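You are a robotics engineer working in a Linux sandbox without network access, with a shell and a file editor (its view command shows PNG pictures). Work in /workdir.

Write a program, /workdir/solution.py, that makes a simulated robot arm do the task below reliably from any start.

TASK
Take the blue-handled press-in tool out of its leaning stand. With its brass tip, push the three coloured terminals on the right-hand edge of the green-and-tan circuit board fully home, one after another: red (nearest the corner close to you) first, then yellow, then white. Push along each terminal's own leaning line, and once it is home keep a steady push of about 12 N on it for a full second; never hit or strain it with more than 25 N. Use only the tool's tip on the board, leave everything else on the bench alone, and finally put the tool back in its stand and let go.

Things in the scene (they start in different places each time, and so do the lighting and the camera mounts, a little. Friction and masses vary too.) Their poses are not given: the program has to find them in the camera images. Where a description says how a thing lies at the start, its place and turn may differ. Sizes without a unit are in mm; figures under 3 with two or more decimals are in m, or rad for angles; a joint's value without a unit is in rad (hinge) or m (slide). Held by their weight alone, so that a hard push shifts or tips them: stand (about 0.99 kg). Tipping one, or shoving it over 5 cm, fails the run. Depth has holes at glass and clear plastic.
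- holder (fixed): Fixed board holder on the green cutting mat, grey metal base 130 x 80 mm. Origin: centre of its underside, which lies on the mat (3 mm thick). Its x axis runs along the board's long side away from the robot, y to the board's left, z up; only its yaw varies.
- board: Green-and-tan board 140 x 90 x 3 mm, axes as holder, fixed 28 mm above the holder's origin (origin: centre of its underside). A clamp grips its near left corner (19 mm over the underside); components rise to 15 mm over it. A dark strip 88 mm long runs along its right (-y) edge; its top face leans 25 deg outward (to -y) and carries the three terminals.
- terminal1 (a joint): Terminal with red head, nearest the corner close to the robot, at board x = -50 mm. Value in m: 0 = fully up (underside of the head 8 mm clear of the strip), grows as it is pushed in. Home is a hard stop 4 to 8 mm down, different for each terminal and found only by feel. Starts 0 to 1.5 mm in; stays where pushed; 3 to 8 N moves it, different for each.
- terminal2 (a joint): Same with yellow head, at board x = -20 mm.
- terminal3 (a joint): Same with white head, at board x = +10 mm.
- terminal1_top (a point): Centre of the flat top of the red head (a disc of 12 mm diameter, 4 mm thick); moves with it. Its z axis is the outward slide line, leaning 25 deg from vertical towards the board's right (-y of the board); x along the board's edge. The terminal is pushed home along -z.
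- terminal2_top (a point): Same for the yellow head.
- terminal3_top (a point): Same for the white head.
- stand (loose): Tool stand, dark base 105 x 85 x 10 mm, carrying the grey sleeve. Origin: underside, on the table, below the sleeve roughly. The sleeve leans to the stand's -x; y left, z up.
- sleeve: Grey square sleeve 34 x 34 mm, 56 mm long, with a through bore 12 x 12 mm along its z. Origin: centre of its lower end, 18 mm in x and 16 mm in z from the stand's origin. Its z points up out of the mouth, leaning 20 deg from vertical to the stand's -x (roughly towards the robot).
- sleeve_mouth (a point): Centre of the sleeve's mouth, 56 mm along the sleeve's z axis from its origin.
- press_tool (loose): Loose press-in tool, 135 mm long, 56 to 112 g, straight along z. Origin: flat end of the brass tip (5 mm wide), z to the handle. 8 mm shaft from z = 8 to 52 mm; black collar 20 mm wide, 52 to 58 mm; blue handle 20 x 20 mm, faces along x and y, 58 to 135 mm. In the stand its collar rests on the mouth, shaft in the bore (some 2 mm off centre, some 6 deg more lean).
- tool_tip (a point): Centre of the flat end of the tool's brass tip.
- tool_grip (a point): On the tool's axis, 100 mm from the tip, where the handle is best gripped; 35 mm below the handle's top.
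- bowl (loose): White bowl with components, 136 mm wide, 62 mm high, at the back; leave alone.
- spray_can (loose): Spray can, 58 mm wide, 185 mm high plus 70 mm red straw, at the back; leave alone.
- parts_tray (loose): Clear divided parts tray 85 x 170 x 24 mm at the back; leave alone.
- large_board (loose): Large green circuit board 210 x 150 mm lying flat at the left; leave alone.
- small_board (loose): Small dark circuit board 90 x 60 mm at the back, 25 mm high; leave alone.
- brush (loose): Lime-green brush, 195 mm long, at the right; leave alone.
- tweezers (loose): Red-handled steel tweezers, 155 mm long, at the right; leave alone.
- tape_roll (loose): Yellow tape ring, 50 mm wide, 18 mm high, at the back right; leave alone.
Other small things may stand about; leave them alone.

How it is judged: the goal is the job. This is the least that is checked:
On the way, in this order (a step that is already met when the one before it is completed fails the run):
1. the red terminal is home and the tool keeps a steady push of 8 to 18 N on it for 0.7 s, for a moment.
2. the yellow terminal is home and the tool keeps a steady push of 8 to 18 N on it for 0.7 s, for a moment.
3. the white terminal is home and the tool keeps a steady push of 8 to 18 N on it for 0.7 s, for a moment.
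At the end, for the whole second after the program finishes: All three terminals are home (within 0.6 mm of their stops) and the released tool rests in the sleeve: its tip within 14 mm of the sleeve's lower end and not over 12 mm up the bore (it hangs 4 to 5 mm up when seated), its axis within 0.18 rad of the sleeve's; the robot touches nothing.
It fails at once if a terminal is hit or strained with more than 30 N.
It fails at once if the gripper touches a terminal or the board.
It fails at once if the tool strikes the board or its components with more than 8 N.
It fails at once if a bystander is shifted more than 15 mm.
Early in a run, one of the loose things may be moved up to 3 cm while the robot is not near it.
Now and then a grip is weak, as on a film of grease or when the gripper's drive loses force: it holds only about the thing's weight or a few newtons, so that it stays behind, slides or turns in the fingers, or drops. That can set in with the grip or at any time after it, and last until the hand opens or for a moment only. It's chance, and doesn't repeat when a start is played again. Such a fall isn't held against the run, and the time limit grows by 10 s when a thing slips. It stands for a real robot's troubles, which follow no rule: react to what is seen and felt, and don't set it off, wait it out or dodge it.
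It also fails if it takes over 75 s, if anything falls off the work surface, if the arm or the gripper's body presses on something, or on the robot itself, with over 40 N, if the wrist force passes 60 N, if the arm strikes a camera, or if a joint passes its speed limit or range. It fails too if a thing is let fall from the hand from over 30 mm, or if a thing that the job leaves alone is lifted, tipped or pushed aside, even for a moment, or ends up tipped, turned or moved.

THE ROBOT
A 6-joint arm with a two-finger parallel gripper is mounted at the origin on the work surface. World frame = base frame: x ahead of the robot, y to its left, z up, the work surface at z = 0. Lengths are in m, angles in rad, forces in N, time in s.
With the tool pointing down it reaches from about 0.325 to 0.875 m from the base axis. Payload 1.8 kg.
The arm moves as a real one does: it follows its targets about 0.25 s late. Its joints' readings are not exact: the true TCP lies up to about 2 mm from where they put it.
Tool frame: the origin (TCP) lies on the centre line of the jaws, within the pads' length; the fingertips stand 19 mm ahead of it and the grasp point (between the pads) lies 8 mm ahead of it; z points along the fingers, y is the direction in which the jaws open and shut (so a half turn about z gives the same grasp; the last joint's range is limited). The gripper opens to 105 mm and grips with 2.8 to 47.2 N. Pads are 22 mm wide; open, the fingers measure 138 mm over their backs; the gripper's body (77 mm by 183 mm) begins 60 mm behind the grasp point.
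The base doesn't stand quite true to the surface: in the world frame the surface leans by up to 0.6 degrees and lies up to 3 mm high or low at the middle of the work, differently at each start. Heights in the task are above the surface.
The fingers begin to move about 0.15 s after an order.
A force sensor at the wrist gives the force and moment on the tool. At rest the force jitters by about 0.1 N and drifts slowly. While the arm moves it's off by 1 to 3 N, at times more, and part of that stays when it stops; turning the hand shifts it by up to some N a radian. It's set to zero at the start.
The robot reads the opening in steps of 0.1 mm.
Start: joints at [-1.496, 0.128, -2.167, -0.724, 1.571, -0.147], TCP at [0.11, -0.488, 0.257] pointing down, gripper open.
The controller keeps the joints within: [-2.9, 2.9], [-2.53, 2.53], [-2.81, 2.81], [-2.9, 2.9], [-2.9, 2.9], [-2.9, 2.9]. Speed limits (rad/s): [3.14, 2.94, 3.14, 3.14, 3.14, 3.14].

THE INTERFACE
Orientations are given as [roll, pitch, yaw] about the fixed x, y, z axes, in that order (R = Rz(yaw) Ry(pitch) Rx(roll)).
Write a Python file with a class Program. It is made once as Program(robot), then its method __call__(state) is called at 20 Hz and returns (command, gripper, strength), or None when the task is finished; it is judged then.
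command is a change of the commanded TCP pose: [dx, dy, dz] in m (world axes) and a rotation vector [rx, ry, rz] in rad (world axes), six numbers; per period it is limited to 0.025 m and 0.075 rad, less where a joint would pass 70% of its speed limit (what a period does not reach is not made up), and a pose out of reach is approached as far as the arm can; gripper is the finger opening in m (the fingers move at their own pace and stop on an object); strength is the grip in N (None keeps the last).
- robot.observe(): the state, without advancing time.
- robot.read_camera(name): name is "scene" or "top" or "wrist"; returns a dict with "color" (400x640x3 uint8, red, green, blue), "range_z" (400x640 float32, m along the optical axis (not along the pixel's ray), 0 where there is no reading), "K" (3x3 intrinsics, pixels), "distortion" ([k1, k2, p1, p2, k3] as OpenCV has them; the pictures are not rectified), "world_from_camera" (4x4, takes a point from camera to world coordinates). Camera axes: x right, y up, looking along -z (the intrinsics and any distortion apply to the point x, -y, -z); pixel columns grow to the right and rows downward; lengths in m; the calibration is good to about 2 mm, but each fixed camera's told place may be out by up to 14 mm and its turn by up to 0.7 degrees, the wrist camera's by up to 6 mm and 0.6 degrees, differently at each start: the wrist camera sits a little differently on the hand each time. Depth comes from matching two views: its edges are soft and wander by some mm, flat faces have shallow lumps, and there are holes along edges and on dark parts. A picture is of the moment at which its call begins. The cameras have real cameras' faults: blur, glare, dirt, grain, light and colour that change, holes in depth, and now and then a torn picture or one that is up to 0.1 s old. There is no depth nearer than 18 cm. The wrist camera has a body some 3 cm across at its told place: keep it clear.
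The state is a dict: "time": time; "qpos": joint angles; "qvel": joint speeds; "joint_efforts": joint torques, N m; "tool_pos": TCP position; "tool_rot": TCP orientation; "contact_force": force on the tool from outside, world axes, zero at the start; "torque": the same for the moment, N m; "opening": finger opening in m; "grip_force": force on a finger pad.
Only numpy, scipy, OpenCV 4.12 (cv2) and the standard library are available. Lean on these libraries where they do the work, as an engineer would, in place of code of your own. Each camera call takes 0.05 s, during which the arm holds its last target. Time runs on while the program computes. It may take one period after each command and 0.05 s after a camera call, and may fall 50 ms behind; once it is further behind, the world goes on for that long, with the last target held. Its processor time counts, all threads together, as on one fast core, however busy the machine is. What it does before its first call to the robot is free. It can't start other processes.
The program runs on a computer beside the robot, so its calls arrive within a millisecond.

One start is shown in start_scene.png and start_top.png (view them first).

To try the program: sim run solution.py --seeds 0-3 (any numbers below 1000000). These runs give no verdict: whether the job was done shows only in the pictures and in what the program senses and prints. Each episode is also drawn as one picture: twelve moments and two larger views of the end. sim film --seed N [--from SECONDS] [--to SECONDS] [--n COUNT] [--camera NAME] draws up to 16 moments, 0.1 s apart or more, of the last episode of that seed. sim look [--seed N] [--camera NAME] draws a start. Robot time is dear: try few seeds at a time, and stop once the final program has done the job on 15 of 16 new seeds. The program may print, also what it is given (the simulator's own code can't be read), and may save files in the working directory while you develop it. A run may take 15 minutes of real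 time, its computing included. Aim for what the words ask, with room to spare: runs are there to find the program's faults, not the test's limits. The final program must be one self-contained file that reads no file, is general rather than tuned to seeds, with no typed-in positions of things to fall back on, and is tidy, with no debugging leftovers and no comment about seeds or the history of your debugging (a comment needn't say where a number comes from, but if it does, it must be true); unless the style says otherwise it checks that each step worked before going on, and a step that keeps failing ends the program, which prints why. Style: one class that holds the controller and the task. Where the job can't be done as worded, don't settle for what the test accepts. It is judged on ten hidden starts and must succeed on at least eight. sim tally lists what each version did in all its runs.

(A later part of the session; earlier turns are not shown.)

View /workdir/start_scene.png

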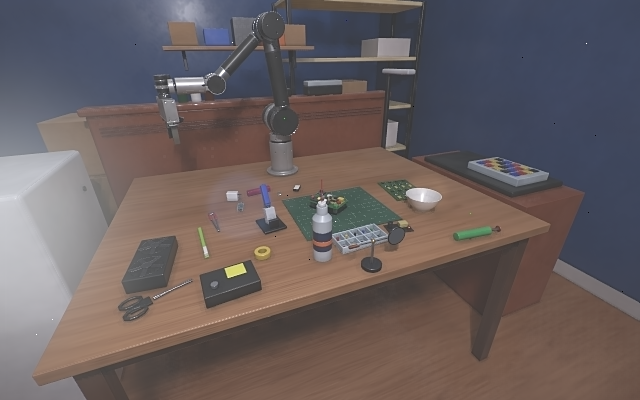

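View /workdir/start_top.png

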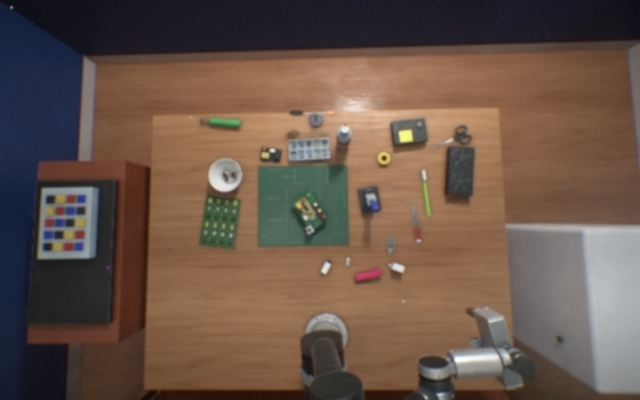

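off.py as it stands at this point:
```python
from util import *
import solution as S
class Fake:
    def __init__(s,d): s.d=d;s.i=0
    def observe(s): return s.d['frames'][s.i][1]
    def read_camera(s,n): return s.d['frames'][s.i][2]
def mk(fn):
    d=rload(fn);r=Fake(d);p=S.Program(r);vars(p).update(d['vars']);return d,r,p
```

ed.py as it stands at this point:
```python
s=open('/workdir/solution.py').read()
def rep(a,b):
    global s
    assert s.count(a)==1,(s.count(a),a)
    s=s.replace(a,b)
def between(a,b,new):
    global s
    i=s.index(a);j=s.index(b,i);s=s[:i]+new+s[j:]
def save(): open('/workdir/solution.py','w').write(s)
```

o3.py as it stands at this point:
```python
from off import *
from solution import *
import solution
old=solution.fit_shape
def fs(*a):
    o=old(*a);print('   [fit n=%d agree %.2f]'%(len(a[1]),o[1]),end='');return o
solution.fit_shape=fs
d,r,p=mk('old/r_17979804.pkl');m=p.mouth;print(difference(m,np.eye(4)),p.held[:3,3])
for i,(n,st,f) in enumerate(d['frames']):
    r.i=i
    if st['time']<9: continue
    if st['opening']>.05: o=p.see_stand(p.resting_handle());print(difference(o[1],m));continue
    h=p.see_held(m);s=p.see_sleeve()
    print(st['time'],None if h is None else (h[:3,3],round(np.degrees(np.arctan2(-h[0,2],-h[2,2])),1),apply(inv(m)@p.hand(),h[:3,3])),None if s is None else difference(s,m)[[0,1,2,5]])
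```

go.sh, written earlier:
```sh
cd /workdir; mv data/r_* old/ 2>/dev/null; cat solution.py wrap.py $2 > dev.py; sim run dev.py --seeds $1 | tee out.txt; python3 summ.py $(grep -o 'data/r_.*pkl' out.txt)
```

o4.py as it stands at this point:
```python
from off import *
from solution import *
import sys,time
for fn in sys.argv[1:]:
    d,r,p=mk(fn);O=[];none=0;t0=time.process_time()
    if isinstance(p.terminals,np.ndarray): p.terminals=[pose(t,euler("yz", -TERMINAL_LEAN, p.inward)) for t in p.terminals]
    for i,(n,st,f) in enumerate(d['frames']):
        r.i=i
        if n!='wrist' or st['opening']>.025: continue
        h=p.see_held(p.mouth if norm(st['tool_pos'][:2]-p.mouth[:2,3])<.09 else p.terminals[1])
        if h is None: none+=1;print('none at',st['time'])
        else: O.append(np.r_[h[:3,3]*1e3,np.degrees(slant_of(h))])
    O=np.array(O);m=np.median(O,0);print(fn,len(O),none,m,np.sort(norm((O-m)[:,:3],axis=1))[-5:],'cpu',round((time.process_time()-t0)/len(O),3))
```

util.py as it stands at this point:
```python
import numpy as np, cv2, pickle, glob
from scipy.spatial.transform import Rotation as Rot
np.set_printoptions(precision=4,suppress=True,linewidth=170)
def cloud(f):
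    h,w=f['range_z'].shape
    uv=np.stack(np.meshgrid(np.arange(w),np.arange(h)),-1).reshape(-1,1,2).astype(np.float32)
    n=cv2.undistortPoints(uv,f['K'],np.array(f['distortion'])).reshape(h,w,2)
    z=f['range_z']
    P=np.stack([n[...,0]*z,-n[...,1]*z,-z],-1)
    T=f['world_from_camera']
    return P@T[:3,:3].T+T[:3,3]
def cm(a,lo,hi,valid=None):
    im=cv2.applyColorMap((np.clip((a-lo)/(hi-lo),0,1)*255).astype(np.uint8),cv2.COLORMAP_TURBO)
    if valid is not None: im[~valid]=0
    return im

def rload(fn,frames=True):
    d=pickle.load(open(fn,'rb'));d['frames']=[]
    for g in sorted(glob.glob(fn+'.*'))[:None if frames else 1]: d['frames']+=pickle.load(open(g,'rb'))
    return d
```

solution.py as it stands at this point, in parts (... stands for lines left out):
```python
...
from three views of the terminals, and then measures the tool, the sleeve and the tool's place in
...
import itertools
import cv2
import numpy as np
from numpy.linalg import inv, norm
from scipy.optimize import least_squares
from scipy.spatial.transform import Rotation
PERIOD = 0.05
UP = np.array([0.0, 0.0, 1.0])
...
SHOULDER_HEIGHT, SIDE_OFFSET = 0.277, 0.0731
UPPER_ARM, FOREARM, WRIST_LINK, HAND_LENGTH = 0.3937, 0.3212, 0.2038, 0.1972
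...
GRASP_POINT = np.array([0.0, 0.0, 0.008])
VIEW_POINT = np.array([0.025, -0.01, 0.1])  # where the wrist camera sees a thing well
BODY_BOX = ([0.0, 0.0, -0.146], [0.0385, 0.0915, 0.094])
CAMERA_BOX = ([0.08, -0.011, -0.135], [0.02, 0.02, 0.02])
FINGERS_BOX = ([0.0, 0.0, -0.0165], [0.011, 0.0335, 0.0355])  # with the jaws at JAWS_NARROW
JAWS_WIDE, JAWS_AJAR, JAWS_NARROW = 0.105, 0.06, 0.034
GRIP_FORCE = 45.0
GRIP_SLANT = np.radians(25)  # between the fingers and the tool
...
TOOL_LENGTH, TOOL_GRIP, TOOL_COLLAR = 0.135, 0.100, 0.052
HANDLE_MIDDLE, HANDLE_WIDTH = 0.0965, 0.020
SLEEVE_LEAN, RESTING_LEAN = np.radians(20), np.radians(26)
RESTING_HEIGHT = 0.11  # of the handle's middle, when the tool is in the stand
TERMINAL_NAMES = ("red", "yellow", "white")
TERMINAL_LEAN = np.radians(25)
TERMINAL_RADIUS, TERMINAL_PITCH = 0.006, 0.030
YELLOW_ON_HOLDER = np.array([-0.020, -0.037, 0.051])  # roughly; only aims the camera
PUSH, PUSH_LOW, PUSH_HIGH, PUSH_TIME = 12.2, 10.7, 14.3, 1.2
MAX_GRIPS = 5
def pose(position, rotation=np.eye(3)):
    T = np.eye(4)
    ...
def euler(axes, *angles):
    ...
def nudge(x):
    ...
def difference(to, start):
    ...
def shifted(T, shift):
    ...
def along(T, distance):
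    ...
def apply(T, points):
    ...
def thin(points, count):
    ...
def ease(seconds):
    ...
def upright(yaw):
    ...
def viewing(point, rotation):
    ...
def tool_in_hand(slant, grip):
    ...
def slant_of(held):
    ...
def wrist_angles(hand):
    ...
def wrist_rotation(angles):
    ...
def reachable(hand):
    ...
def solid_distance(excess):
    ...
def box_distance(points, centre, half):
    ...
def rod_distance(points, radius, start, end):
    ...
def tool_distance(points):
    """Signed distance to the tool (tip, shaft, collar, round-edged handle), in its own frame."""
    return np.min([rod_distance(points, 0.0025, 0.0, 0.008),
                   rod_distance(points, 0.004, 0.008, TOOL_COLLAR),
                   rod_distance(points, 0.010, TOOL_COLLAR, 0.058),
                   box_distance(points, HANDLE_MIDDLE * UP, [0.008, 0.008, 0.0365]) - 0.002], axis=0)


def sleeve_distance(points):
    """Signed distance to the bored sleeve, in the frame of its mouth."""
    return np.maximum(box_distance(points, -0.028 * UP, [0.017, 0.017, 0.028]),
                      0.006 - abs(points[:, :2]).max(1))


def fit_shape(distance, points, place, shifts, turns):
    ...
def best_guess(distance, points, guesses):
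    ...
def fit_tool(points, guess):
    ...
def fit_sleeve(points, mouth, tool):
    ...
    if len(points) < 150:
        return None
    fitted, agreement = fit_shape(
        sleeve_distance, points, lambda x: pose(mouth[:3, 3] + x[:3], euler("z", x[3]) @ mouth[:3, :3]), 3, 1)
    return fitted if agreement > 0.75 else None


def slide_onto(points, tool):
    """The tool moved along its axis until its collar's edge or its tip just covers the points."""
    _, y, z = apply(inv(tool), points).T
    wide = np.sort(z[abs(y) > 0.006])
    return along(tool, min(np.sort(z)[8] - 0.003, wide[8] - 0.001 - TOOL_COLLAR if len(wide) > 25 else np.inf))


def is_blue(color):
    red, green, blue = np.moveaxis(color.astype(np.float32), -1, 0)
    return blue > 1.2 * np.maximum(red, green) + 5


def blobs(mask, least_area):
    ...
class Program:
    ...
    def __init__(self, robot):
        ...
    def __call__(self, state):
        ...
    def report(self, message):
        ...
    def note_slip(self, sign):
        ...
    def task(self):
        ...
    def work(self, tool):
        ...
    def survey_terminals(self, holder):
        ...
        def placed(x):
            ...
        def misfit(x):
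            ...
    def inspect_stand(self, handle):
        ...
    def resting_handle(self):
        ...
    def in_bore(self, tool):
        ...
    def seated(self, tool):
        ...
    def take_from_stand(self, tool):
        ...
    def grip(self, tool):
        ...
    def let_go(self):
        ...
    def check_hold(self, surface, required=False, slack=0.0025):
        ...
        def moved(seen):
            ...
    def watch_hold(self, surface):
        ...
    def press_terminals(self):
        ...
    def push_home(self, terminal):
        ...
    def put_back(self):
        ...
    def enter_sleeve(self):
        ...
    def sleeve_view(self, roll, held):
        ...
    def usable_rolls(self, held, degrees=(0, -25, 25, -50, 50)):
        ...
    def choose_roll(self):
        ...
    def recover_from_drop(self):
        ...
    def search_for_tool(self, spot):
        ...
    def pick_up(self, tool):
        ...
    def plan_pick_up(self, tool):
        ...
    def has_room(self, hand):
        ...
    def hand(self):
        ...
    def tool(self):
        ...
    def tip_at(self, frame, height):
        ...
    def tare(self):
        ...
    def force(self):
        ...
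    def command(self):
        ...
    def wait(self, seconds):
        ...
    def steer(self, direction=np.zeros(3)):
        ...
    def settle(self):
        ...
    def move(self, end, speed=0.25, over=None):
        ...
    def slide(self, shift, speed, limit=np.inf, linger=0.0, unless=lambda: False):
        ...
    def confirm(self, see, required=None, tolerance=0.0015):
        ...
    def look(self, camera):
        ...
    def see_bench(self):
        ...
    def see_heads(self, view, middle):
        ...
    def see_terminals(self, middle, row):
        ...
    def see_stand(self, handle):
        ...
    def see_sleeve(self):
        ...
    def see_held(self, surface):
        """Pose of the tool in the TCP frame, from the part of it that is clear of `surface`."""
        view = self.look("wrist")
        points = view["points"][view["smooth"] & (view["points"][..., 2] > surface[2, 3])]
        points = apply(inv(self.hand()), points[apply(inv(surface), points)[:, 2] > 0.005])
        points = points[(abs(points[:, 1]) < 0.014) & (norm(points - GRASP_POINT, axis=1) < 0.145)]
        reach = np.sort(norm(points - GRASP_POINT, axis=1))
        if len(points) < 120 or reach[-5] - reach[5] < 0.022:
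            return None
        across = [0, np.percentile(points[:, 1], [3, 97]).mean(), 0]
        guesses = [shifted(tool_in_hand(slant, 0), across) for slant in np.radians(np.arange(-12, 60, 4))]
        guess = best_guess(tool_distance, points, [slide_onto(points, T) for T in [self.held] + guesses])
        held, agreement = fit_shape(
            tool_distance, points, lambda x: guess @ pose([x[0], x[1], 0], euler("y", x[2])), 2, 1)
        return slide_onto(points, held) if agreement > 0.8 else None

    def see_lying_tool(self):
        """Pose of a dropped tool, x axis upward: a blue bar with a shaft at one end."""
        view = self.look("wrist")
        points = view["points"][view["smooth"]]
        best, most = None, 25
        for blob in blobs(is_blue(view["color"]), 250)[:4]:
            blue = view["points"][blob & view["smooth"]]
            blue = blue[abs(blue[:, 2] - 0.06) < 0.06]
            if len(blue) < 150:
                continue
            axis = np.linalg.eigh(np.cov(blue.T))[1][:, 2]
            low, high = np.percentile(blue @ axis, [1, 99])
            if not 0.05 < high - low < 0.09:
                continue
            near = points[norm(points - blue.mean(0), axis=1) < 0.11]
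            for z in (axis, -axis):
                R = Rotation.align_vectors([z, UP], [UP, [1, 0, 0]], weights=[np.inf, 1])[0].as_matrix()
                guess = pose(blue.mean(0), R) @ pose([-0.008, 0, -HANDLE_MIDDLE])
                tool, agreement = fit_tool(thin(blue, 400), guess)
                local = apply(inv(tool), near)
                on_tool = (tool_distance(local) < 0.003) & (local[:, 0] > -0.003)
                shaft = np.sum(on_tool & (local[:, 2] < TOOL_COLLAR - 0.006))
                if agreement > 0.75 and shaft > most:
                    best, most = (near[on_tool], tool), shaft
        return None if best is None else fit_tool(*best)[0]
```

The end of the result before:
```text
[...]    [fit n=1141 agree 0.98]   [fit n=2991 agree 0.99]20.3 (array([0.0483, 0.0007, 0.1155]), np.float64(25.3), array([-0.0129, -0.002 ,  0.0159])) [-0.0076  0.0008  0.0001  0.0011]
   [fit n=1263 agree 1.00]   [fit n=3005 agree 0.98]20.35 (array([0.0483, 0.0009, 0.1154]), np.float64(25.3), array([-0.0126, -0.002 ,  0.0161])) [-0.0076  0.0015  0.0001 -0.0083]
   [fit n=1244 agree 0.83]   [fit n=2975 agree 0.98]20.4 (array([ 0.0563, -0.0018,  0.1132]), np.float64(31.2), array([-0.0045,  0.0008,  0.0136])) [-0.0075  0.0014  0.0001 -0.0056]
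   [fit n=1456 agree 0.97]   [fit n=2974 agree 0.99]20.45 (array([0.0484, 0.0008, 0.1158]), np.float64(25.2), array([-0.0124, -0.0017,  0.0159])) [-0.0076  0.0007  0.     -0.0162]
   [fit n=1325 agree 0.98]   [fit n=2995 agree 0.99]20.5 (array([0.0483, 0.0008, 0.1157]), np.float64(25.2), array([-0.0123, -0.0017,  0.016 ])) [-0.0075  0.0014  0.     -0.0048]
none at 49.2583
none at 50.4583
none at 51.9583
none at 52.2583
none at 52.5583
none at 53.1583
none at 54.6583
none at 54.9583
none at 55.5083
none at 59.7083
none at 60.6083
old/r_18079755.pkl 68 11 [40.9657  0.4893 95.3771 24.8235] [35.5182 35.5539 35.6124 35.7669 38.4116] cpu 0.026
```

```bash
cd /workdir; cat > o5.py <<'E'
from off import *
from solution import *
import solution
old=solution.fit_shape;cap=[]
def fs(*a):
    o=old(*a);cap.append((a[1],a[2](np.zeros(6)),o));return o
solution.fit_shape=fs
ims=[]
for fn,ts in (('old/r_17979804.pkl',(14.05,14.1,18.35)),('old/r_18079755.pkl',(49.26,50.46,50.76))):
    d,r,p=mk(fn)
    for t in ts:
        r.i=int(np.argmin([abs(f[1]['time']-t) for f in d['frames']]));cap.clear()
        p.see_held(p.mouth if t<30 else p.terminals[1]);im=np.zeros((450,600,3),np.uint8)
        if cap:
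            P,g,(h,a)=cap[0];print(t,len(P),a)
            f=lambda q:(int(q[0]*4000),int(q[2]*4000)-60);f2=lambda q:(int(q[1]*4000)+400,int(q[2]*4000)-60)
            for q in P: cv2.circle(im,f(q),0,(255,255,255));cv2.circle(im,f2(q),0,(255,255,255))
            prof=np.array([[0,0,0],[.0025,0,0],[.004,0,.008],[.004,0,.052],[.01,0,.052],[.01,0,.12]])
            for T,c in ((g,(0,0,255)),(h,(0,255,0))): cv2.polylines(im,[np.array([f(q) for q in apply(T,prof)])],False,c)
        ims.append(im)
cv2.imwrite('a.png',np.vstack([np.hstack(ims[:3]),np.hstack(ims[3:])]))
E
python3 o5.py
```

View /workdir/a.png

```text
14.05 1404 0.9444444444444444
14.1 1276 0.8369905956112853
18.35 1356 0.8141592920353983
49.26 495 0.7656565656565657
50.46 499 0.749498997995992
50.76 538 0.8698884758364313
```

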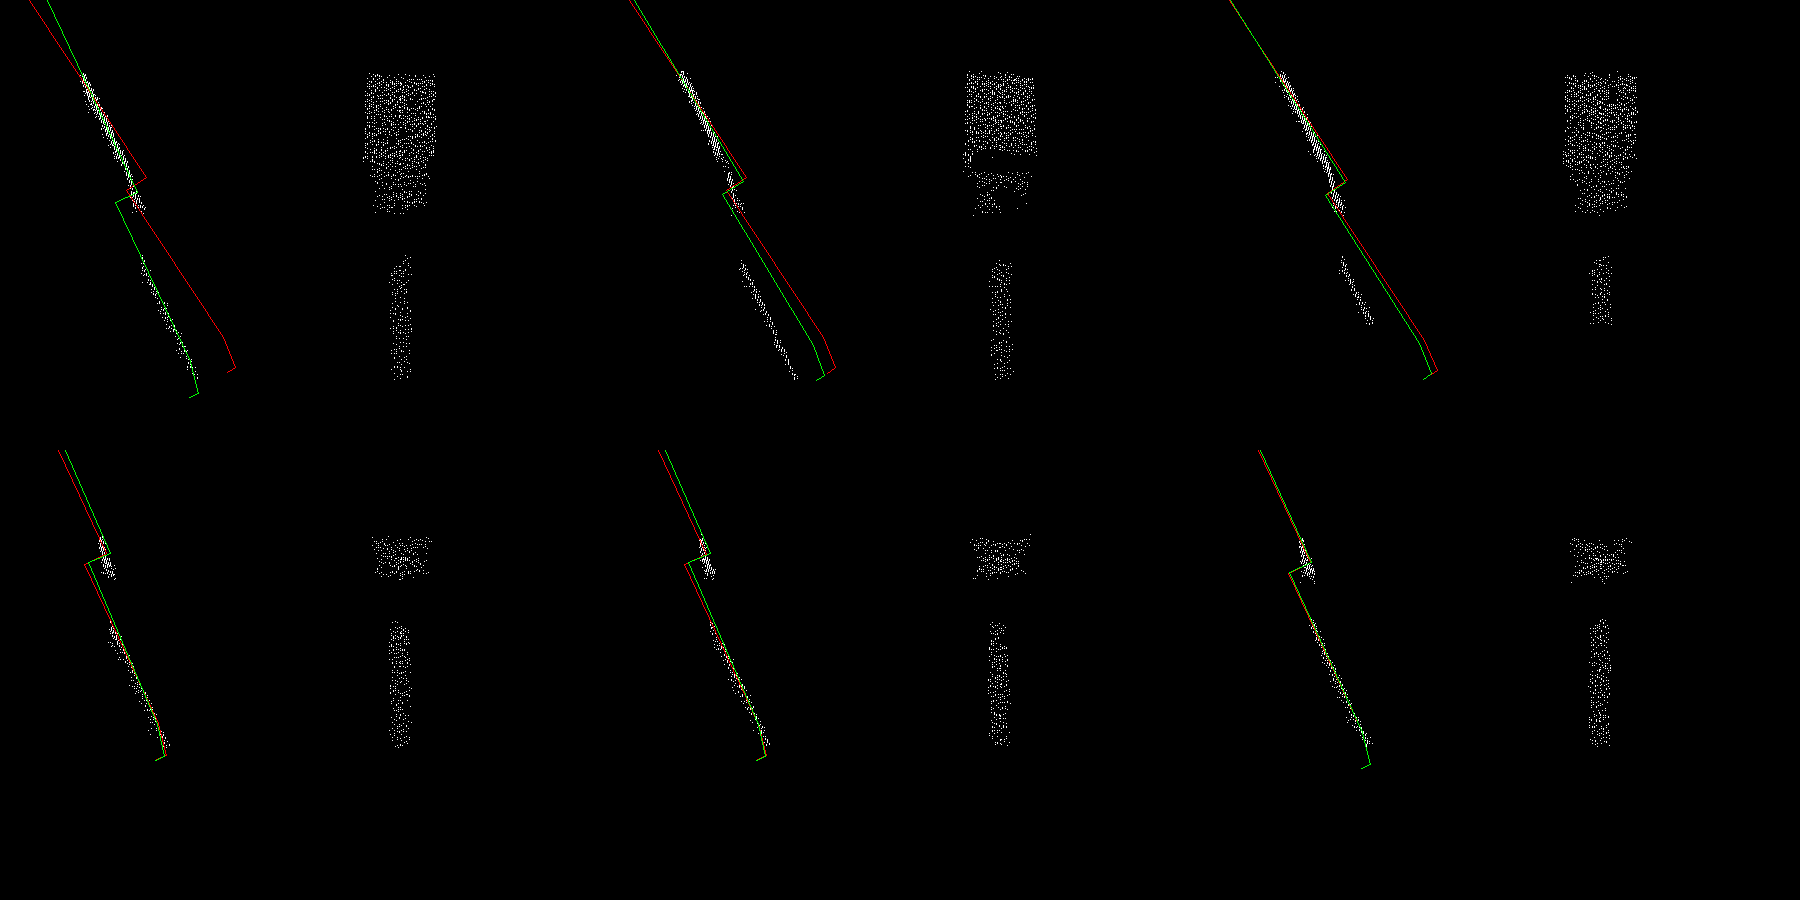

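```bash
cd /workdir; python3 - <<'E'
from ed import *
between("def slide_onto(","def is_blue",'''def slide_onto(points, tool, rough=False):
    """The tool moved along its axis until its collar's edge or its tip just covers the points.

    With a rough pose, only their width tells collar and shaft apart.
    """
    x, y, z = apply(inv(tool), points).T
    thick = np.sort(z[abs(y) > 0.005 if rough else np.hypot(x, y) > 0.007])
    by_collar = thick[8] - 0.001 - TOOL_COLLAR if len(thick) > 20 else np.inf
    return along(tool, min(np.sort(z)[8] - 0.003, by_collar))


''')
rep('''def sleeve_distance(''','''def tool_front_distance(points):
    """As tool_distance, but to the +x side only: the side of a held tool that the camera sees."""
    behind = np.minimum(points[:, :1], 0)
    return tool_distance(points - behind * [1, 0, 0]) + behind[:, 0]


def sleeve_distance(''')
between("        guess = best_guess(tool_distance","        return slide_onto",'''        guess = best_guess(tool_front_distance, points,
                           [slide_onto(points, T, rough=True) for T in [self.held] + guesses])
        held, agreement = fit_shape(
            tool_front_distance, points, lambda x: guess @ pose(x[:3], euler("y", x[3])), 3, 1)
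''')
rep("slide_onto(points, held) if agreement > 0.8 ","slide_onto(points, held) if agreement > 0.85 ")
save()
s=open('o4.py').read().replace("or st['opening']>.025:","or st['opening']>.025 or ('18079755' in fn and 17<st['time']<37):");open('o4.py','w').write(s)
s=open('util.py').read().replace("d['frames']=[]","d.setdefault('frames',[])");open('util.py','w').write(s)
E
python3 o3.py | cut -c1-130; OPENBLAS_NUM_THREADS=1 python3 o4.py old/r_*.pkl
```

```text
[ 0.4959 -0.2512  0.0705 -0.035  -0.3479 -0.1985] [0.0532 0.0005 0.1027]
   [fit n=2440 agree 0.98]   [fit n=1573 agree 0.97][ 0.0037 -0.0001  0.     -0.      0.     -0.0359]
   [fit n=2461 agree 0.97]   [fit n=1569 agree 0.98][ 0.0037  0.0001 -0.0001 -0.      0.     -0.034 ]
   [fit n=1404 agree 1.00]   [fit n=2503 agree 0.95]14.05 (array([0.0494, 0.001 , 0.119 ]), np.float64(25.1), array([ 0.0034, -0. 
   [fit n=1276 agree 1.00]   [fit n=2505 agree 0.95]14.1 (array([0.0493, 0.0008, 0.1194]), np.float64(24.8), array([ 0.003 ,  0.00
   [fit n=1432 agree 1.00]   [fit n=2518 agree 0.95]14.15 (array([0.0494, 0.0006, 0.1192]), np.float64(24.9), array([ 0.0031,  0.0
   [fit n=1397 agree 1.00]   [fit n=2545 agree 0.97]15.1 (array([0.0493, 0.0008, 0.1193]), np.float64(24.9), array([-0.0011, -0.00
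   [fit n=1457 agree 1.00]   [fit n=2460 agree 0.97]15.15 (array([0.0495, 0.0007, 0.1196]), np.float64(24.9), array([-0.0005,  0.0
   [fit n=1349 agree 1.00]   [fit n=2554 agree 0.98]15.2 (array([0.0494, 0.0007, 0.1189]), np.float64(24.9), array([0.0001, 0.0005
   [fit n=1421 agree 1.00]   [fit n=2522 agree 0.97]15.25 (array([0.0497, 0.0009, 0.1192]), np.float64(25.1), array([0.0007, 0.000
   [fit n=1407 agree 1.00]   [fit n=2559 agree 0.97]15.3 (array([0.0494, 0.0008, 0.1191]), np.float64(25.0), array([0.0009, 0.0008
   [fit n=1329 agree 1.00]   [fit n=2180 agree 0.97]15.75 (array([0.0494, 0.001 , 0.119 ]), np.float64(25.0), array([ 0.0085, -0.0
   [fit n=1286 agree 1.00]   [fit n=2708 agree 0.97]18.3 (array([0.0494, 0.0007, 0.1188]), np.float64(25.1), array([ 0.0016,  0.00
   [fit n=1356 agree 0.99]   [fit n=2679 agree 0.97]18.35 (array([0.0497, 0.0009, 0.1193]), np.float64(25.1), array([ 0.0018,  0.0
   [fit n=1347 agree 1.00]   [fit n=2669 agree 0.96]18.4 (array([0.0491, 0.0009, 0.1189]), np.float64(24.8), array([ 0.0015,  0.00
   [fit n=1455 agree 1.00]   [fit n=3033 agree 0.98]20.15 (array([0.0498, 0.0007, 0.1184]), np.float64(25.4), array([-0.0146, -0.0
   [fit n=1427 agree 1.00]   [fit n=3004 agree 0.99]20.2 (array([0.0499, 0.0008, 0.119 ]), np.float64(25.2), array([-0.0143, -0.00
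   [fit n=1431 agree 1.00]   [fit n=3025 agree 0.98]20.25 (array([0.0494, 0.0007, 0.1186]), np.float64(25.1), array([-0.0141, -0.0
   [fit n=1141 agree 1.00]   [fit n=2991 agree 0.99]20.3 (array([0.0497, 0.0007, 0.1186]), np.float64(25.2), array([-0.0135, -0.00
   [fit n=1263 agree 1.00]   [fit n=3005 agree 0.98]20.35 (array([0.0483, 0.0009, 0.1154]), np.float64(25.2), array([-0.0127, -0.0
   [fit n=1244 agree 1.00]   [fit n=2975 agree 0.98]20.4 (array([0.0497, 0.0006, 0.1188]), np.float64(25.2), array([-0.0131, -0.00
   [fit n=1456 agree 1.00]   [fit n=2974 agree 0.99]20.45 (array([0.0497, 0.0007, 0.1189]), np.float64(25.2), array([-0.0129, -0.0
   [fit n=1325 agree 1.00]   [fit n=2995 agree 0.99]20.5 (array([0.0493, 0.0008, 0.1182]), np.float64(25.1), array([-0.0127, -0.00
old/r_16367782.pkl 8 0 [40.3478  0.8495 97.6115 24.0864] [0.2873 0.3641 0.3767 0.4471 0.4482] cpu 0.039
old/r_16368678.pkl 8 0 [42.029   1.2967 96.8693 24.849 ] [0.1672 0.2859 0.3062 0.3386 0.4037] cpu 0.037
old/r_17979804.pkl 20 0 [ 49.4331   0.7913 118.9322  25.069 ] [0.4854 0.6532 0.6977 0.7588 3.7095] cpu 0.032
old/r_18079755.pkl 74 0 [42.2741  0.4786 98.0317 25.2861] [0.5942 0.7087 0.7248 2.17   2.7571] cpu 0.05
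```

```bash
cd /workdir; python3 - <<'E'
from ed import *
between("        return slide_onto(points, held) if","    def see_lying_tool",'''        if agreement < 0.85:
            return None
        held = slide_onto(points, held)

        # Depth holes on the black collar look like a slide upward; a real one also bares more shaft.
        rise = -apply(inv(held), self.held[:3, 3])[2]
        x, y, z = apply(inv(held), points).T
        shaft = np.sort(z[np.hypot(x, y) < 0.005])
        sight = apply(inv(self.hand() @ held), view["place"][:3, 3]) - [HANDLE_WIDTH / 2, 0, TOOL_COLLAR]
        hidden = 0.004 + 0.006 * sight[2] / sight[0]
        if rise > 0 and len(shaft) > 20 and shaft[-6] < TOOL_COLLAR - hidden - rise / 2:
            return along(held, -rise)
        return held

''')
save()
s=open('o4.py').read().replace("else: O.append(","else: p.held=p.held if O else h; O.append(");open('o4.py','w').write(s)
E
OPENBLAS_NUM_THREADS=1 python3 o4.py old/r_*.pkl
sed 's/^        if rise > 0 and len/        print("%.1f"%(1e3*(shaft[-6]-TOOL_COLLAR+hidden)),end=" ")\n&/' solution.py > /tmp/solution.py; cp off.py util.py o4.py /tmp; (cd /tmp; python3 o4.py /workdir/old/r_*.pkl)
bash go.sh 6-7 i2.py; mv f.png f1.png; bash go.sh 8 i5.py
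```

```text
old/r_16367782.pkl 8 0 [40.3682  0.8496 97.6115 24.0862] [0.2303 0.3734 0.3796 0.4341 0.4432] cpu 0.042
old/r_16368678.pkl 8 0 [42.0292  1.2966 96.869  24.8521] [0.1672 0.2862 0.306  0.3385 0.4036] cpu 0.048
old/r_17979804.pkl 20 0 [ 49.5165   0.7914 119.0003  25.069 ] [0.4085 0.4398 0.4418 0.6213 0.674 ] cpu 0.05
old/r_18079755.pkl 74 0 [42.2888  0.4786 98.052  25.2861] [0.5842 0.587  0.6543 0.7012 0.7165] cpu 0.046
1.1 1.5 0.6 1.4 1.5 0.8 1.4 1.5 /workdir/old/r_16367782.pkl 8 0 [40.3682  0.8496 97.6115 24.0862] [0.2303 0.3734 0.3796 0.4341 0.4432] cpu 0.04
1.1 1.1 1.7 0.6 1.2 0.3 0.4 0.6 /workdir/old/r_16368678.pkl 8 0 [42.0292  1.2966 96.869  24.8521] [0.1672 0.2862 0.306  0.3385 0.4036] cpu 0.049
0.7 0.4 0.1 1.1 1.9 0.0 0.0 0.5 -0.2 -0.3 1.6 0.3 -0.0 1.1 -0.1 0.1 -3.9 -1.1 0.2 -0.9 /workdir/old/r_17979804.pkl 20 0 [ 49.5165   0.7914 119.0003  25.069 ] [0.4085 0.4398 0.4418 0.6213 0.674 ] cpu 0.046
-0.6 -1.8 0.2 -2.7 0.4 -0.2 0.4 -0.2 0.7 0.5 1.0 0.2 0.5 0.3 0.3 1.1 0.6 0.4 -0.2 0.2 0.5 0.6 1.1 0.3 1.2 0.7 0.5 0.8 0.2 0.5 1.1 0.6 0.7 0.2 0.1 1.2 1.2 0.8 -0.4 0.0 0.1 0.7 0.6 -0.0 1.1 0.8 0.5 1.5 0.9 0.6 0.5 1.0 0.8 1.1 2.2 1.1 0.0 0.5 0.4 0.4 0.7 0.3 1.3 0.5 0.6 1.0 1.2 0.6 0.7 1.1 0.6 0.1 0.5 0.3 /workdir/old/r_18079755.pkl 74 0 [42.2888  0.4786 98.052  25.2861] [0.5842 0.587  0.6543 0.7012 0.7165] cpu 0.051
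seed 6: stopped at 75.00 s: out of time (75.0 s, 0.18 s of it while the program computed)
  peaks (forces smoothed over 0.04 s; joint_speed as a share of its limit): {'wrist_N': 14.82, 'joint_speed': 0.35}
  printed:
       mount [ 0.0007 -0.0021  0.0055 -0.0013  0.0018  0.0018] mouth [ 0.608  -0.2196  0.0687] aim err [-0.0043 -0.0063 -0.0019]
       9.8 tool in sleeve [ 0.003  -0.0009 -0.0502 -0.0002 -0.0981 -0.0269] stand moved [0. 0. 0.]
     23.6 s  red terminal: home, and held
       INJECT soft 26.15
     28.1 s  the tool has moved in the fingers
     28.1 s  yellow terminal: the tool slipped
       42.2 tool in sleeve [ 0.0029 -0.0001 -0.0502  0.013  -0.0975 -0.0068] stand moved [-0.0001  0.0011 -0.0381]
     57.0 s  yellow terminal: home, and held
     63.4 s  white terminal: home, and held
    /workdir/data/r_19041551.pkl
seed 7: ran (75.96 s, 0.31 s of it while the program computed)
  peaks (forces smoothed over 0.04 s; joint_speed as a share of its limit): {'wrist_N': 14.69, 'joint_speed': 0.33}
  printed:
       mount [ 0.0014  0.001   0.0021  0.0016 -0.0005  0.0003] mouth [ 0.5029 -0.279   0.0663] aim err [-0.0055 -0.0055 -0.0043]
       9.7 tool in sleeve [ 0.0036  0.0003 -0.0503  0.0174 -0.1112  0.0135] stand moved [0. 0. 0.]
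     24.4 s  red terminal: home, and held
       INJECT soft 27.0
     28.4 s  the tool has moved in the fingers
     28.4 s  yellow terminal: the tool slipped
       40.5 tool in sleeve [ 0.0039 -0.0017 -0.0504  0.0004 -0.1115  0.0426] stand moved [ 0.      0.002  -0.0103]
     43.0 s  poor grip, closing the jaws anew
     56.2 s  yellow terminal: home, and held
     63.7 s  white terminal: home, and held
    /workdir/data/r_19040901.pkl
       74.4 tool in sleeve [ 0.0031  0.0023 -0.0503  0.0278 -0.1053 -0.089 ] stand moved [0.0005 0.0032 0.0026]
     74.4 s  done: all three terminals pressed, tool seated in its stand
    /workdir/data/r_19044550.pkl
seed 6 drawn, picture: /workdir/pics/film_14_6.png
seed 7 drawn, picture: /workdir/pics/film_14_7.png
2 run
data/r_19041551.pkl
   take_from_stand 4.2 | push 19.4-23.5 hold 10.7..12.4 peak 13.2 after -1.0 | push 25.6-28.0 hold 3.1..6.9 peak 7.1 after -0.0 | enter_sleeve 0.9 | put_back 1.7 | take_from_stand 4.2 | push 51.9-56.9 hold 10.9..12.4 peak 12.8 after -0.0 | push 59.1-63.3 hold 11.6..13.1 peak 15.3 after -0.8 | enter_sleeve 3.7 | put_back 1.1
data/r_19040901.pkl
   take_from_stand 2.5 | push 19.3-24.3 hold 11.0..12.1 peak 13.4 after 3.2 | push 26.5-28.2 hold -0.4..5.6 peak 5.8 after -0.3 | enter_sleeve 1.0 | put_back 2.5 | take_from_stand 3.4 | push 51.4-56.1 hold 10.9..12.1 peak 13.4 after 0.8 | push 58.5-63.6 hold 11.3..12.2 peak 16.2 after 2.3 | enter_sleeve 0.8 | put_back 1.7
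data/r_19044550.pkl
   take_from_stand 2.5 | push 19.3-24.3 hold 11.0..12.1 peak 13.4 after 3.2 | push 26.5-28.2 hold -0.4..5.6 peak 5.8 after -0.3 | enter_sleeve 1.0 | put_back 2.5 | take_from_stand 3.4 | push 51.4-56.1 hold 10.9..12.1 peak 13.4 after 0.8 | push 58.5-63.6 hold 11.3..12.2 peak 16.2 after 2.3 | enter_sleeve 0.8 | put_back 1.7
seed 8: ran (59.24 s, 0.14 s of it while the program computed)
  peaks (forces smoothed over 0.04 s; joint_speed as a share of its limit): {'wrist_N': 14.28, 'joint_speed': 0.32}
  printed:
       mount [ 0.0022  0.0009  0.0023  0.0016 -0.0002  0.0007] mouth [ 0.5614 -0.3538  0.0673] aim err [ 0.0039 -0.0119 -0.0033]
       9.7 tool in sleeve [ 0.0033  0.0013 -0.0503  0.015  -0.1025  0.0079] stand moved [0. 0. 0.]
       INJECT drop 12.6
     14.4 s  the tool has moved in the fingers
       19.1 tool in sleeve [ 0.0034 -0.0018 -0.0503 -0.0096 -0.1035 -0.0179] stand moved [-0.0013 -0.0001  0.0279]
     33.2 s  red terminal: home, and held
     40.2 s  yellow terminal: home, and held
     47.0 s  white terminal: home, and held
       57.8 tool in sleeve [ 0.0032 -0.001  -0.0503  0.0003 -0.1006 -0.0563] stand moved [-0.0013  0.0011  0.0203]
     57.8 s  done: all three terminals pressed, tool seated in its stand
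    /workdir/data/r_19183525.pkl
seed 8 drawn, picture: /workdir/pics/film_15_8.png
1 run
data/r_19183525.pkl
   take_from_stand 3.8 | put_back 5.7 | take_from_stand 4.1 | push 28.8-33.1 hold 10.8..12.0 peak 12.9 after 2.5 | push 35.4-40.1 hold 10.7..12.1 peak 13.6 after 3.3 | push 42.5-46.9 hold 11.0..12.1 peak 16.0 after 1.6 | enter_sleeve 4.1 | put_back 1.5
```

```bash
cd /workdir; cat > tb.py <<'E'
from util import *
import sys,itertools
L=pickle.load(open(sys.argv[1],'rb'))['log']
G=[(k,list(g)) for k,g in itertools.groupby(L,lambda l:l[4])]
for (k,g),(k2,g2) in zip(G,G[1:]): print('%5.1f %4.2f %s'%(g[0][0]['time'],g2[0][0]['time']-g[0][0]['time'],k))
E
python3 tb.py old/r_19041551.pkl
cat > pz.py <<'E'
from off import *
from solution import *
import sys
d,r,p=mk(sys.argv[1]);held=tool_in_hand(GRIP_SLANT,.099);z=None
for st,g,s,j,n in [l for l in d['log'] if float(sys.argv[2])<l[0]['time']<float(sys.argv[3])][::3]:
    p.state=st;T=inv(p.terminals[0]);z=st['contact_force'] if z is None else z
    print('%.2f'%st['time'],np.round((T@g@held)[:3,3]*1e3,1),np.round((T@p.hand()@held)[:3,3]*1e3,1),np.round(T[:3,:3]@(st['contact_force']-z),1),n[-16:])
E
python3 pz.py data/r_19183525.pkl 26 41
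```

```text
  0.0 3.05 survey_terminals/move
  3.0 0.40 survey_terminals/wait
  3.5 1.65 survey_terminals/move
  5.1 0.40 survey_terminals/wait
  5.5 1.45 survey_terminals/move
  7.0 0.40 survey_terminals/wait
  7.3 2.00 inspect_stand/inspect_stand/move
  9.3 0.40 inspect_stand/inspect_stand/wait
  9.8 1.10 work/take_from_stand/move
 10.8 0.40 work/take_from_stand/grip/settle/wait
 11.2 0.40 work/take_from_stand/grip/settle
 11.7 0.60 work/take_from_stand/grip/wait
 12.2 2.05 work/take_from_stand/slide
 14.3 0.25 work/take_from_stand/wait
 14.6 2.65 work/press_terminals/move
 17.2 0.30 work/press_terminals/wait
 17.5 1.05 work/press_terminals/slide
 18.6 0.15 work/press_terminals/move
 18.7 0.40 work/press_terminals/settle/wait
 19.1 0.35 work/press_terminals/settle
 19.4 4.10 work/press_terminals/push_home
 23.6 0.55 work/press_terminals/slide
 24.1 0.10 work/press_terminals/wait
 24.2 0.65 work/press_terminals/move
 24.9 0.40 work/press_terminals/settle/wait
 25.2 0.40 work/press_terminals/settle
 25.6 2.40 work/press_terminals/push_home
 28.1 0.40 work/press_terminals/slide
 28.4 0.10 work/press_terminals/wait
 28.6 0.75 work/press_terminals/slide
 29.3 2.60 work/put_back/enter_sleeve/move
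 31.9 0.40 work/put_back/enter_sleeve/wait
 32.3 0.80 work/put_back/enter_sleeve/move
 33.1 0.40 work/put_back/enter_sleeve/settle/wait
 33.5 0.60 work/put_back/enter_sleeve/settle
 34.1 1.45 work/put_back/enter_sleeve/slide
 35.5 2.50 work/put_back/slide
 38.0 0.45 work/put_back/wait
 38.5 0.85 work/put_back/move
 39.4 0.65 work/inspect_stand/inspect_stand/move
 40.0 0.40 work/inspect_stand/inspect_stand/wait
 40.4 1.40 work/inspect_stand/inspect_stand/move
 41.8 0.40 work/inspect_stand/inspect_stand/wait
 42.2 1.10 work/take_from_stand/move
 43.3 0.40 work/take_from_stand/grip/settle/wait
 43.7 0.40 work/take_from_stand/grip/settle
 44.1 0.60 work/take_from_stand/grip/wait
 44.7 2.05 work/take_from_stand/slide
 46.8 0.25 work/take_from_stand/wait
 47.0 2.65 work/press_terminals/move
 49.6 0.30 work/press_terminals/wait
 50.0 1.05 work/press_terminals/slide
 51.0 0.15 work/press_terminals/move
 51.1 0.40 work/press_terminals/settle/wait
 51.5 0.35 work/press_terminals/settle
 51.9 5.05 work/press_terminals/push_home
 57.0 0.55 work/press_terminals/slide
 57.5 0.10 work/press_terminals/wait
 57.6 0.60 work/press_terminals/move
 58.2 0.40 work/press_terminals/settle/wait
 58.6 0.50 work/press_terminals/settle
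 59.1 4.30 work/press_terminals/push_home
 63.4 0.55 work/press_terminals/slide
 64.0 0.10 work/press_terminals/wait
 64.0 2.60 work/put_back/enter_sleeve/move
 66.7 0.40 work/put_back/enter_sleeve/wait
 67.0 0.80 work/put_back/enter_sleeve/move
 67.8 0.40 work/put_back/enter_sleeve/settle/wait
 68.2 0.60 work/put_back/enter_sleeve/settle
 68.8 1.45 work/put_back/enter_sleeve/slide
 70.3 1.50 work/put_back/slide
 71.8 0.45 work/put_back/wait
26.05 [-7.1  3.7 57.5] [-36.8  21.8  81.1] [0. 0. 0.] s_terminals/move
26.20 [-0.5 -0.3 48.5] [-20.9  13.2  72.5] [ 0.9  1.5 -0.1] s_terminals/move
26.35 [ 0.7 -1.3 41.8] [-9.4  6.4 65. ] [ 1.9  1.  -0.5] s_terminals/move
26.50 [ 0.2 -1.  40.4] [-3.2  2.8 56.1] [ 1.8  0.3 -0.2] s_terminals/wait
26.65 [ 0.2 -1.  40.4] [-1.5  1.2 49.3] [ 1.7  1.5 -0.4] s_terminals/wait
26.80 [ 0.2 -1.  40.1] [-0.4  0.3 44.1] [ 2.   1.7 -0.9] _terminals/slide
27.05 [ 0.2 -1.  35.9] [ 0.4 -0.7 42. ] [ 1.4  2.2 -0.4] _terminals/slide
27.25 [ 0.2 -1.  28.6] [ 0.5 -1.1 39.4] [ 1.7  1.9 -0.5] _terminals/slide
27.40 [ 0.2 -1.  20.2] [ 0.4 -1.  34.8] [ 1.3  1.9 -0.2] _terminals/slide
27.60 [ 0.2 -1.  12.9] [ 0.4 -1.  25.8] [ 1.2  2.1 -0.6] _terminals/slide
27.75 [ 0.2 -1.   8.7] [ 0.3 -1.1 19.7] [ 2.   2.  -0.6] _terminals/slide
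27.95 [ 0.4 -1.   7.1] [ 0.3 -1.  12.3] [ 1.7  2.2 -0.7] s_terminals/move
28.10 [ 0.4 -1.   6.7] [ 0.2 -1.  10. ] [ 1.5  2.4 -0.4] nals/settle/wait
28.25 [ 0.4 -1.   6.7] [-0.1 -0.7  8.8] [ 1.5  2.2 -0.6] nals/settle/wait
28.40 [ 0.4 -1.   6.7] [ 0.2 -0.8  8.1] [ 1.6  2.  -0.4] nals/settle/wait
28.55 [ 0.4 -1.   6.7] [ 0.3 -1.1  8. ] [ 1.5  2.1 -0.4] terminals/settle
28.70 [ 0.4 -1.   6.7] [ 0.4 -1.1  7.7] [ 1.5  2.1 -0.4] terminals/settle
28.90 [ 0.4 -1.   6.1] [ 0.4 -1.   7.1] [ 1.3  2.1 -0.4] minals/push_home
29.05 [ 0.4 -1.   5.2] [ 0.4 -1.   6.8] [ 1.3  2.1 -0.3] minals/push_home
29.25 [ 0.4 -1.   3.9] [ 0.2 -0.8  5.8] [ 1.4  2.2 -0.3] minals/push_home
29.40 [ 0.4 -1.   3. ] [ 0.  -0.7  5.1] [ 1.3  2.3 -0.5] minals/push_home
29.60 [ 0.4 -1.   1.8] [ 0.7 -1.1  3.6] [ 1.3  2.1 -0.5] minals/push_home
29.80 [ 0.4 -1.   0.7] [ 0.7 -1.2  2.4] [ 1.3  2.1 -0.3] minals/push_home
29.95 [ 0.4 -1.  -0. ] [ 0.5 -1.2  1.6] [1.7 2.3 0.6] minals/push_home
30.15 [ 0.4 -1.  -0.9] [ 0.  -1.6  1.4] [2.  2.3 3.6] minals/push_home
30.30 [ 0.4 -1.  -1.5] [ 0.1 -1.5  0.6] [1.9 2.  3.7] minals/push_home
30.50 [ 0.4 -1.  -2.4] [ 0.2 -1.3 -0.7] [1.1 1.4 3.5] minals/push_home
30.70 [ 0.4 -1.  -3.2] [ 0.3 -1.1 -1.8] [1.1 1.  3.3] minals/push_home
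30.85 [ 0.4 -1.  -3.9] [ 0.4 -1.  -2.4] [1.1 1.2 3.4] minals/push_home
31.05 [ 0.4 -1.  -4.7] [ 0.4 -1.  -3.4] [1.  1.2 3.3] minals/push_home
31.20 [ 0.4 -1.  -5.3] [ 0.4 -1.  -4. ] [1.  1.3 3.4] minals/push_home
31.40 [ 0.4 -1.  -5.9] [ 0.1 -1.2 -4.3] [2.4 3.3 7.3] minals/push_home
31.60 [ 0.4 -1.  -6.3] [-0.1 -1.5 -4.4] [2.4 2.8 9. ] minals/push_home
31.75 [ 0.4 -1.  -6.4] [-0.3 -1.7 -4.4] [2.4 3.1 9.7] minals/push_home
31.95 [ 0.4 -1.  -6.6] [-0.5 -2.  -4.4] [ 2.2  2.9 10. ] minals/push_home
32.10 [ 0.4 -1.  -6.7] [-0.5 -2.  -4.5] [ 2.5  3.6 10.6] minals/push_home
32.30 [ 0.4 -1.  -6.8] [-0.6 -2.1 -4.5] [ 2.1  3.  10.5] minals/push_home
32.50 [ 0.4 -1.  -6.9] [-0.7 -2.2 -4.5] [ 2.3  3.5 10.9] minals/push_home
32.65 [ 0.4 -1.  -6.9] [-0.7 -2.2 -4.5] [ 2.6  3.8 11.2] minals/push_home
32.85 [ 0.4 -1.  -7. ] [-0.8 -2.3 -4.5] [ 2.7  4.2 11.5] minals/push_home
33.00 [ 0.4 -1.  -7. ] [-0.8 -2.4 -4.5] [ 2.1  3.1 10.7] minals/push_home
33.20 [ 0.4 -1.  -6.8] [-0.8 -2.5 -4.5] [ 2.3  3.4 11. ] _terminals/slide
33.35 [ 0.4 -1.  -2.7] [-0.8 -2.4 -4.5] [ 2.4  3.5 11.2] _terminals/slide
33.50 [ 0.4 -1.   3.4] [-0.8 -2.4 -4.5] [ 2.4  3.5 11.1] _terminals/slide
33.65 [ 0.4 -1.   8.5] [ 0.3 -1.5 -4.5] [-0.6  0.5 10.5] _terminals/slide
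33.80 [ 0.4 -1.   9.7] [ 4.1  1.8 -4.2] [1.1 1.8 2.2] s_terminals/wait
34.00 [ 0.4 -3.6  9.5] [4.9 0.2 2.9] [1.3 2.  0.4] s_terminals/move
34.15 [  0.3 -14.    8.4] [ 3.1 -0.6  7.2] [ 1.3  2.6 -0.1] s_terminals/move
34.30 [  0.3 -25.6   7.3] [ 0.7 -4.7 11.7] [ 1.6  2.  -0.5] s_terminals/move
34.45 [  0.2 -31.1   6.7] [ -1.2 -13.8  13.4] [1.5 2.2 0.2] s_terminals/move
34.60 [  0.2 -31.1   6.7] [ -0.2 -23.1   8.7] [ 1.3  1.6 -0.6] nals/settle/wait
34.75 [  0.2 -31.1   6.7] [  0.8 -27.9   6.8] [ 1.8  2.  -0.4] nals/settle/wait
34.90 [  0.2 -31.1   6.7] [  1.2 -29.6   7.1] [ 1.5  2.2 -0.7] terminals/settle
35.05 [  0.2 -31.1   6.7] [  1.2 -30.    7.1] [ 1.4  2.2 -0.4] terminals/settle
35.20 [  0.2 -31.1   6.7] [  1.  -30.3   6.9] [ 1.6  2.1 -0.5] terminals/settle
35.35 [  0.2 -31.1   6.7] [  0.7 -30.7   6.6] [ 1.6  2.2 -0.3] minals/push_home
35.55 [  0.2 -31.1   5.5] [  0.2 -30.9   6.5] [ 1.4  2.1 -0.2] minals/push_home
35.75 [  0.2 -31.1   4.3] [  0.2 -30.8   5.5] [ 1.4  2.1 -0.4] minals/push_home
35.90 [  0.2 -31.1   3.4] [  0.3 -30.7   4.4] [ 1.2  1.8 -0.3] minals/push_home
36.10 [  0.2 -31.1   2.1] [ -0.2 -31.6   4.1] [ 1.5  2.2 -0.3] minals/push_home
36.25 [  0.2 -31.1   1.2] [ -0.6 -32.6   4.2] [ 1.5  2.1 -0.3] minals/push_home
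36.45 [  0.2 -31.1  -0. ] [ -0.8 -33.1   3.7] [ 1.6  2.2 -0.4] minals/push_home
36.65 [  0.2 -31.1  -1. ] [ -0.  -31.6   1.5] [1.7 2.3 1.7] minals/push_home
36.80 [  0.2 -31.1  -1.6] [ -0.1 -31.5   1.4] [1.7 1.7 4.8] minals/push_home
37.00 [  0.2 -31.1  -2.2] [ -0.2 -31.5   0.8] [2.1 1.5 6.7] minals/push_home
37.15 [  0.2 -31.1  -2.6] [ -0.3 -31.4   0.4] [2.3 1.  6.6] minals/push_home
37.35 [  0.2 -31.1  -3.1] [ -0.5 -31.3  -0.1] [2.1 1.4 6.6] minals/push_home
37.55 [  0.2 -31.1  -3.6] [ -0.6 -31.2  -0.6] [2.3 1.3 6.5] minals/push_home
37.70 [  0.2 -31.1  -4.1] [ -0.4 -31.3  -1.2] [1.2 1.7 6.3] minals/push_home
37.90 [  0.2 -31.1  -4.6] [ -0.3 -31.3  -1.8] [1.  2.  6.5] minals/push_home
38.05 [  0.2 -31.1  -5. ] [ -0.3 -31.3  -2.2] [1.3 2.  6.4] minals/push_home
38.25 [  0.2 -31.1  -5.6] [ -0.3 -31.3  -2.7] [1.2 2.  6.5] minals/push_home
38.45 [  0.2 -31.1  -6. ] [ -0.4 -31.3  -3.2] [1.4 2.4 7.5] minals/push_home
38.60 [  0.2 -31.1  -6.3] [ -0.5 -31.4  -3.3] [1.9 3.2 9.1] minals/push_home
38.80 [  0.2 -31.1  -6.5] [ -0.7 -31.6  -3.3] [ 2.3  3.  10.1] minals/push_home
38.95 [  0.2 -31.1  -6.6] [ -0.8 -31.7  -3.3] [ 2.7  3.8 10.8] minals/push_home
39.15 [  0.2 -31.1  -6.8] [ -0.9 -31.9  -3.3] [ 2.5  3.3 10.6] minals/push_home
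39.35 [  0.2 -31.1  -6.8] [ -1.  -32.   -3.3] [ 2.8  4.  11.2] minals/push_home
39.50 [  0.2 -31.1  -6.9] [ -1.  -32.   -3.3] [ 2.1  3.2 10.6] minals/push_home
39.70 [  0.2 -31.1  -7. ] [ -1.1 -32.1  -3.4] [ 2.5  3.7 11.1] minals/push_home
39.85 [  0.2 -31.1  -7.1] [ -1.1 -32.1  -3.4] [ 2.6  3.8 11.2] minals/push_home
40.05 [  0.2 -31.1  -7.1] [ -1.2 -32.2  -3.4] [ 2.8  4.1 11.7] minals/push_home
40.25 [  0.2 -31.1  -6.8] [ -1.2 -32.1  -3.4] [ 3.1  4.  11.7] _terminals/slide
40.40 [  0.2 -31.1  -2.7] [ -1.2 -32.2  -3.4] [ 3.   4.1 11.8] _terminals/slide
40.55 [  0.2 -31.1   3.4] [ -1.2 -32.2  -3.4] [ 2.9  4.1 11.7] _terminals/slide
40.70 [  0.2 -31.1   8.5] [ -0.2 -31.3  -3.4] [-0.6  0.4 10.1] _terminals/slide
40.85 [  0.2 -31.1   9.7] [  3.3 -28.1  -3.1] [0.2 1.4 3. ] s_terminals/wait
```

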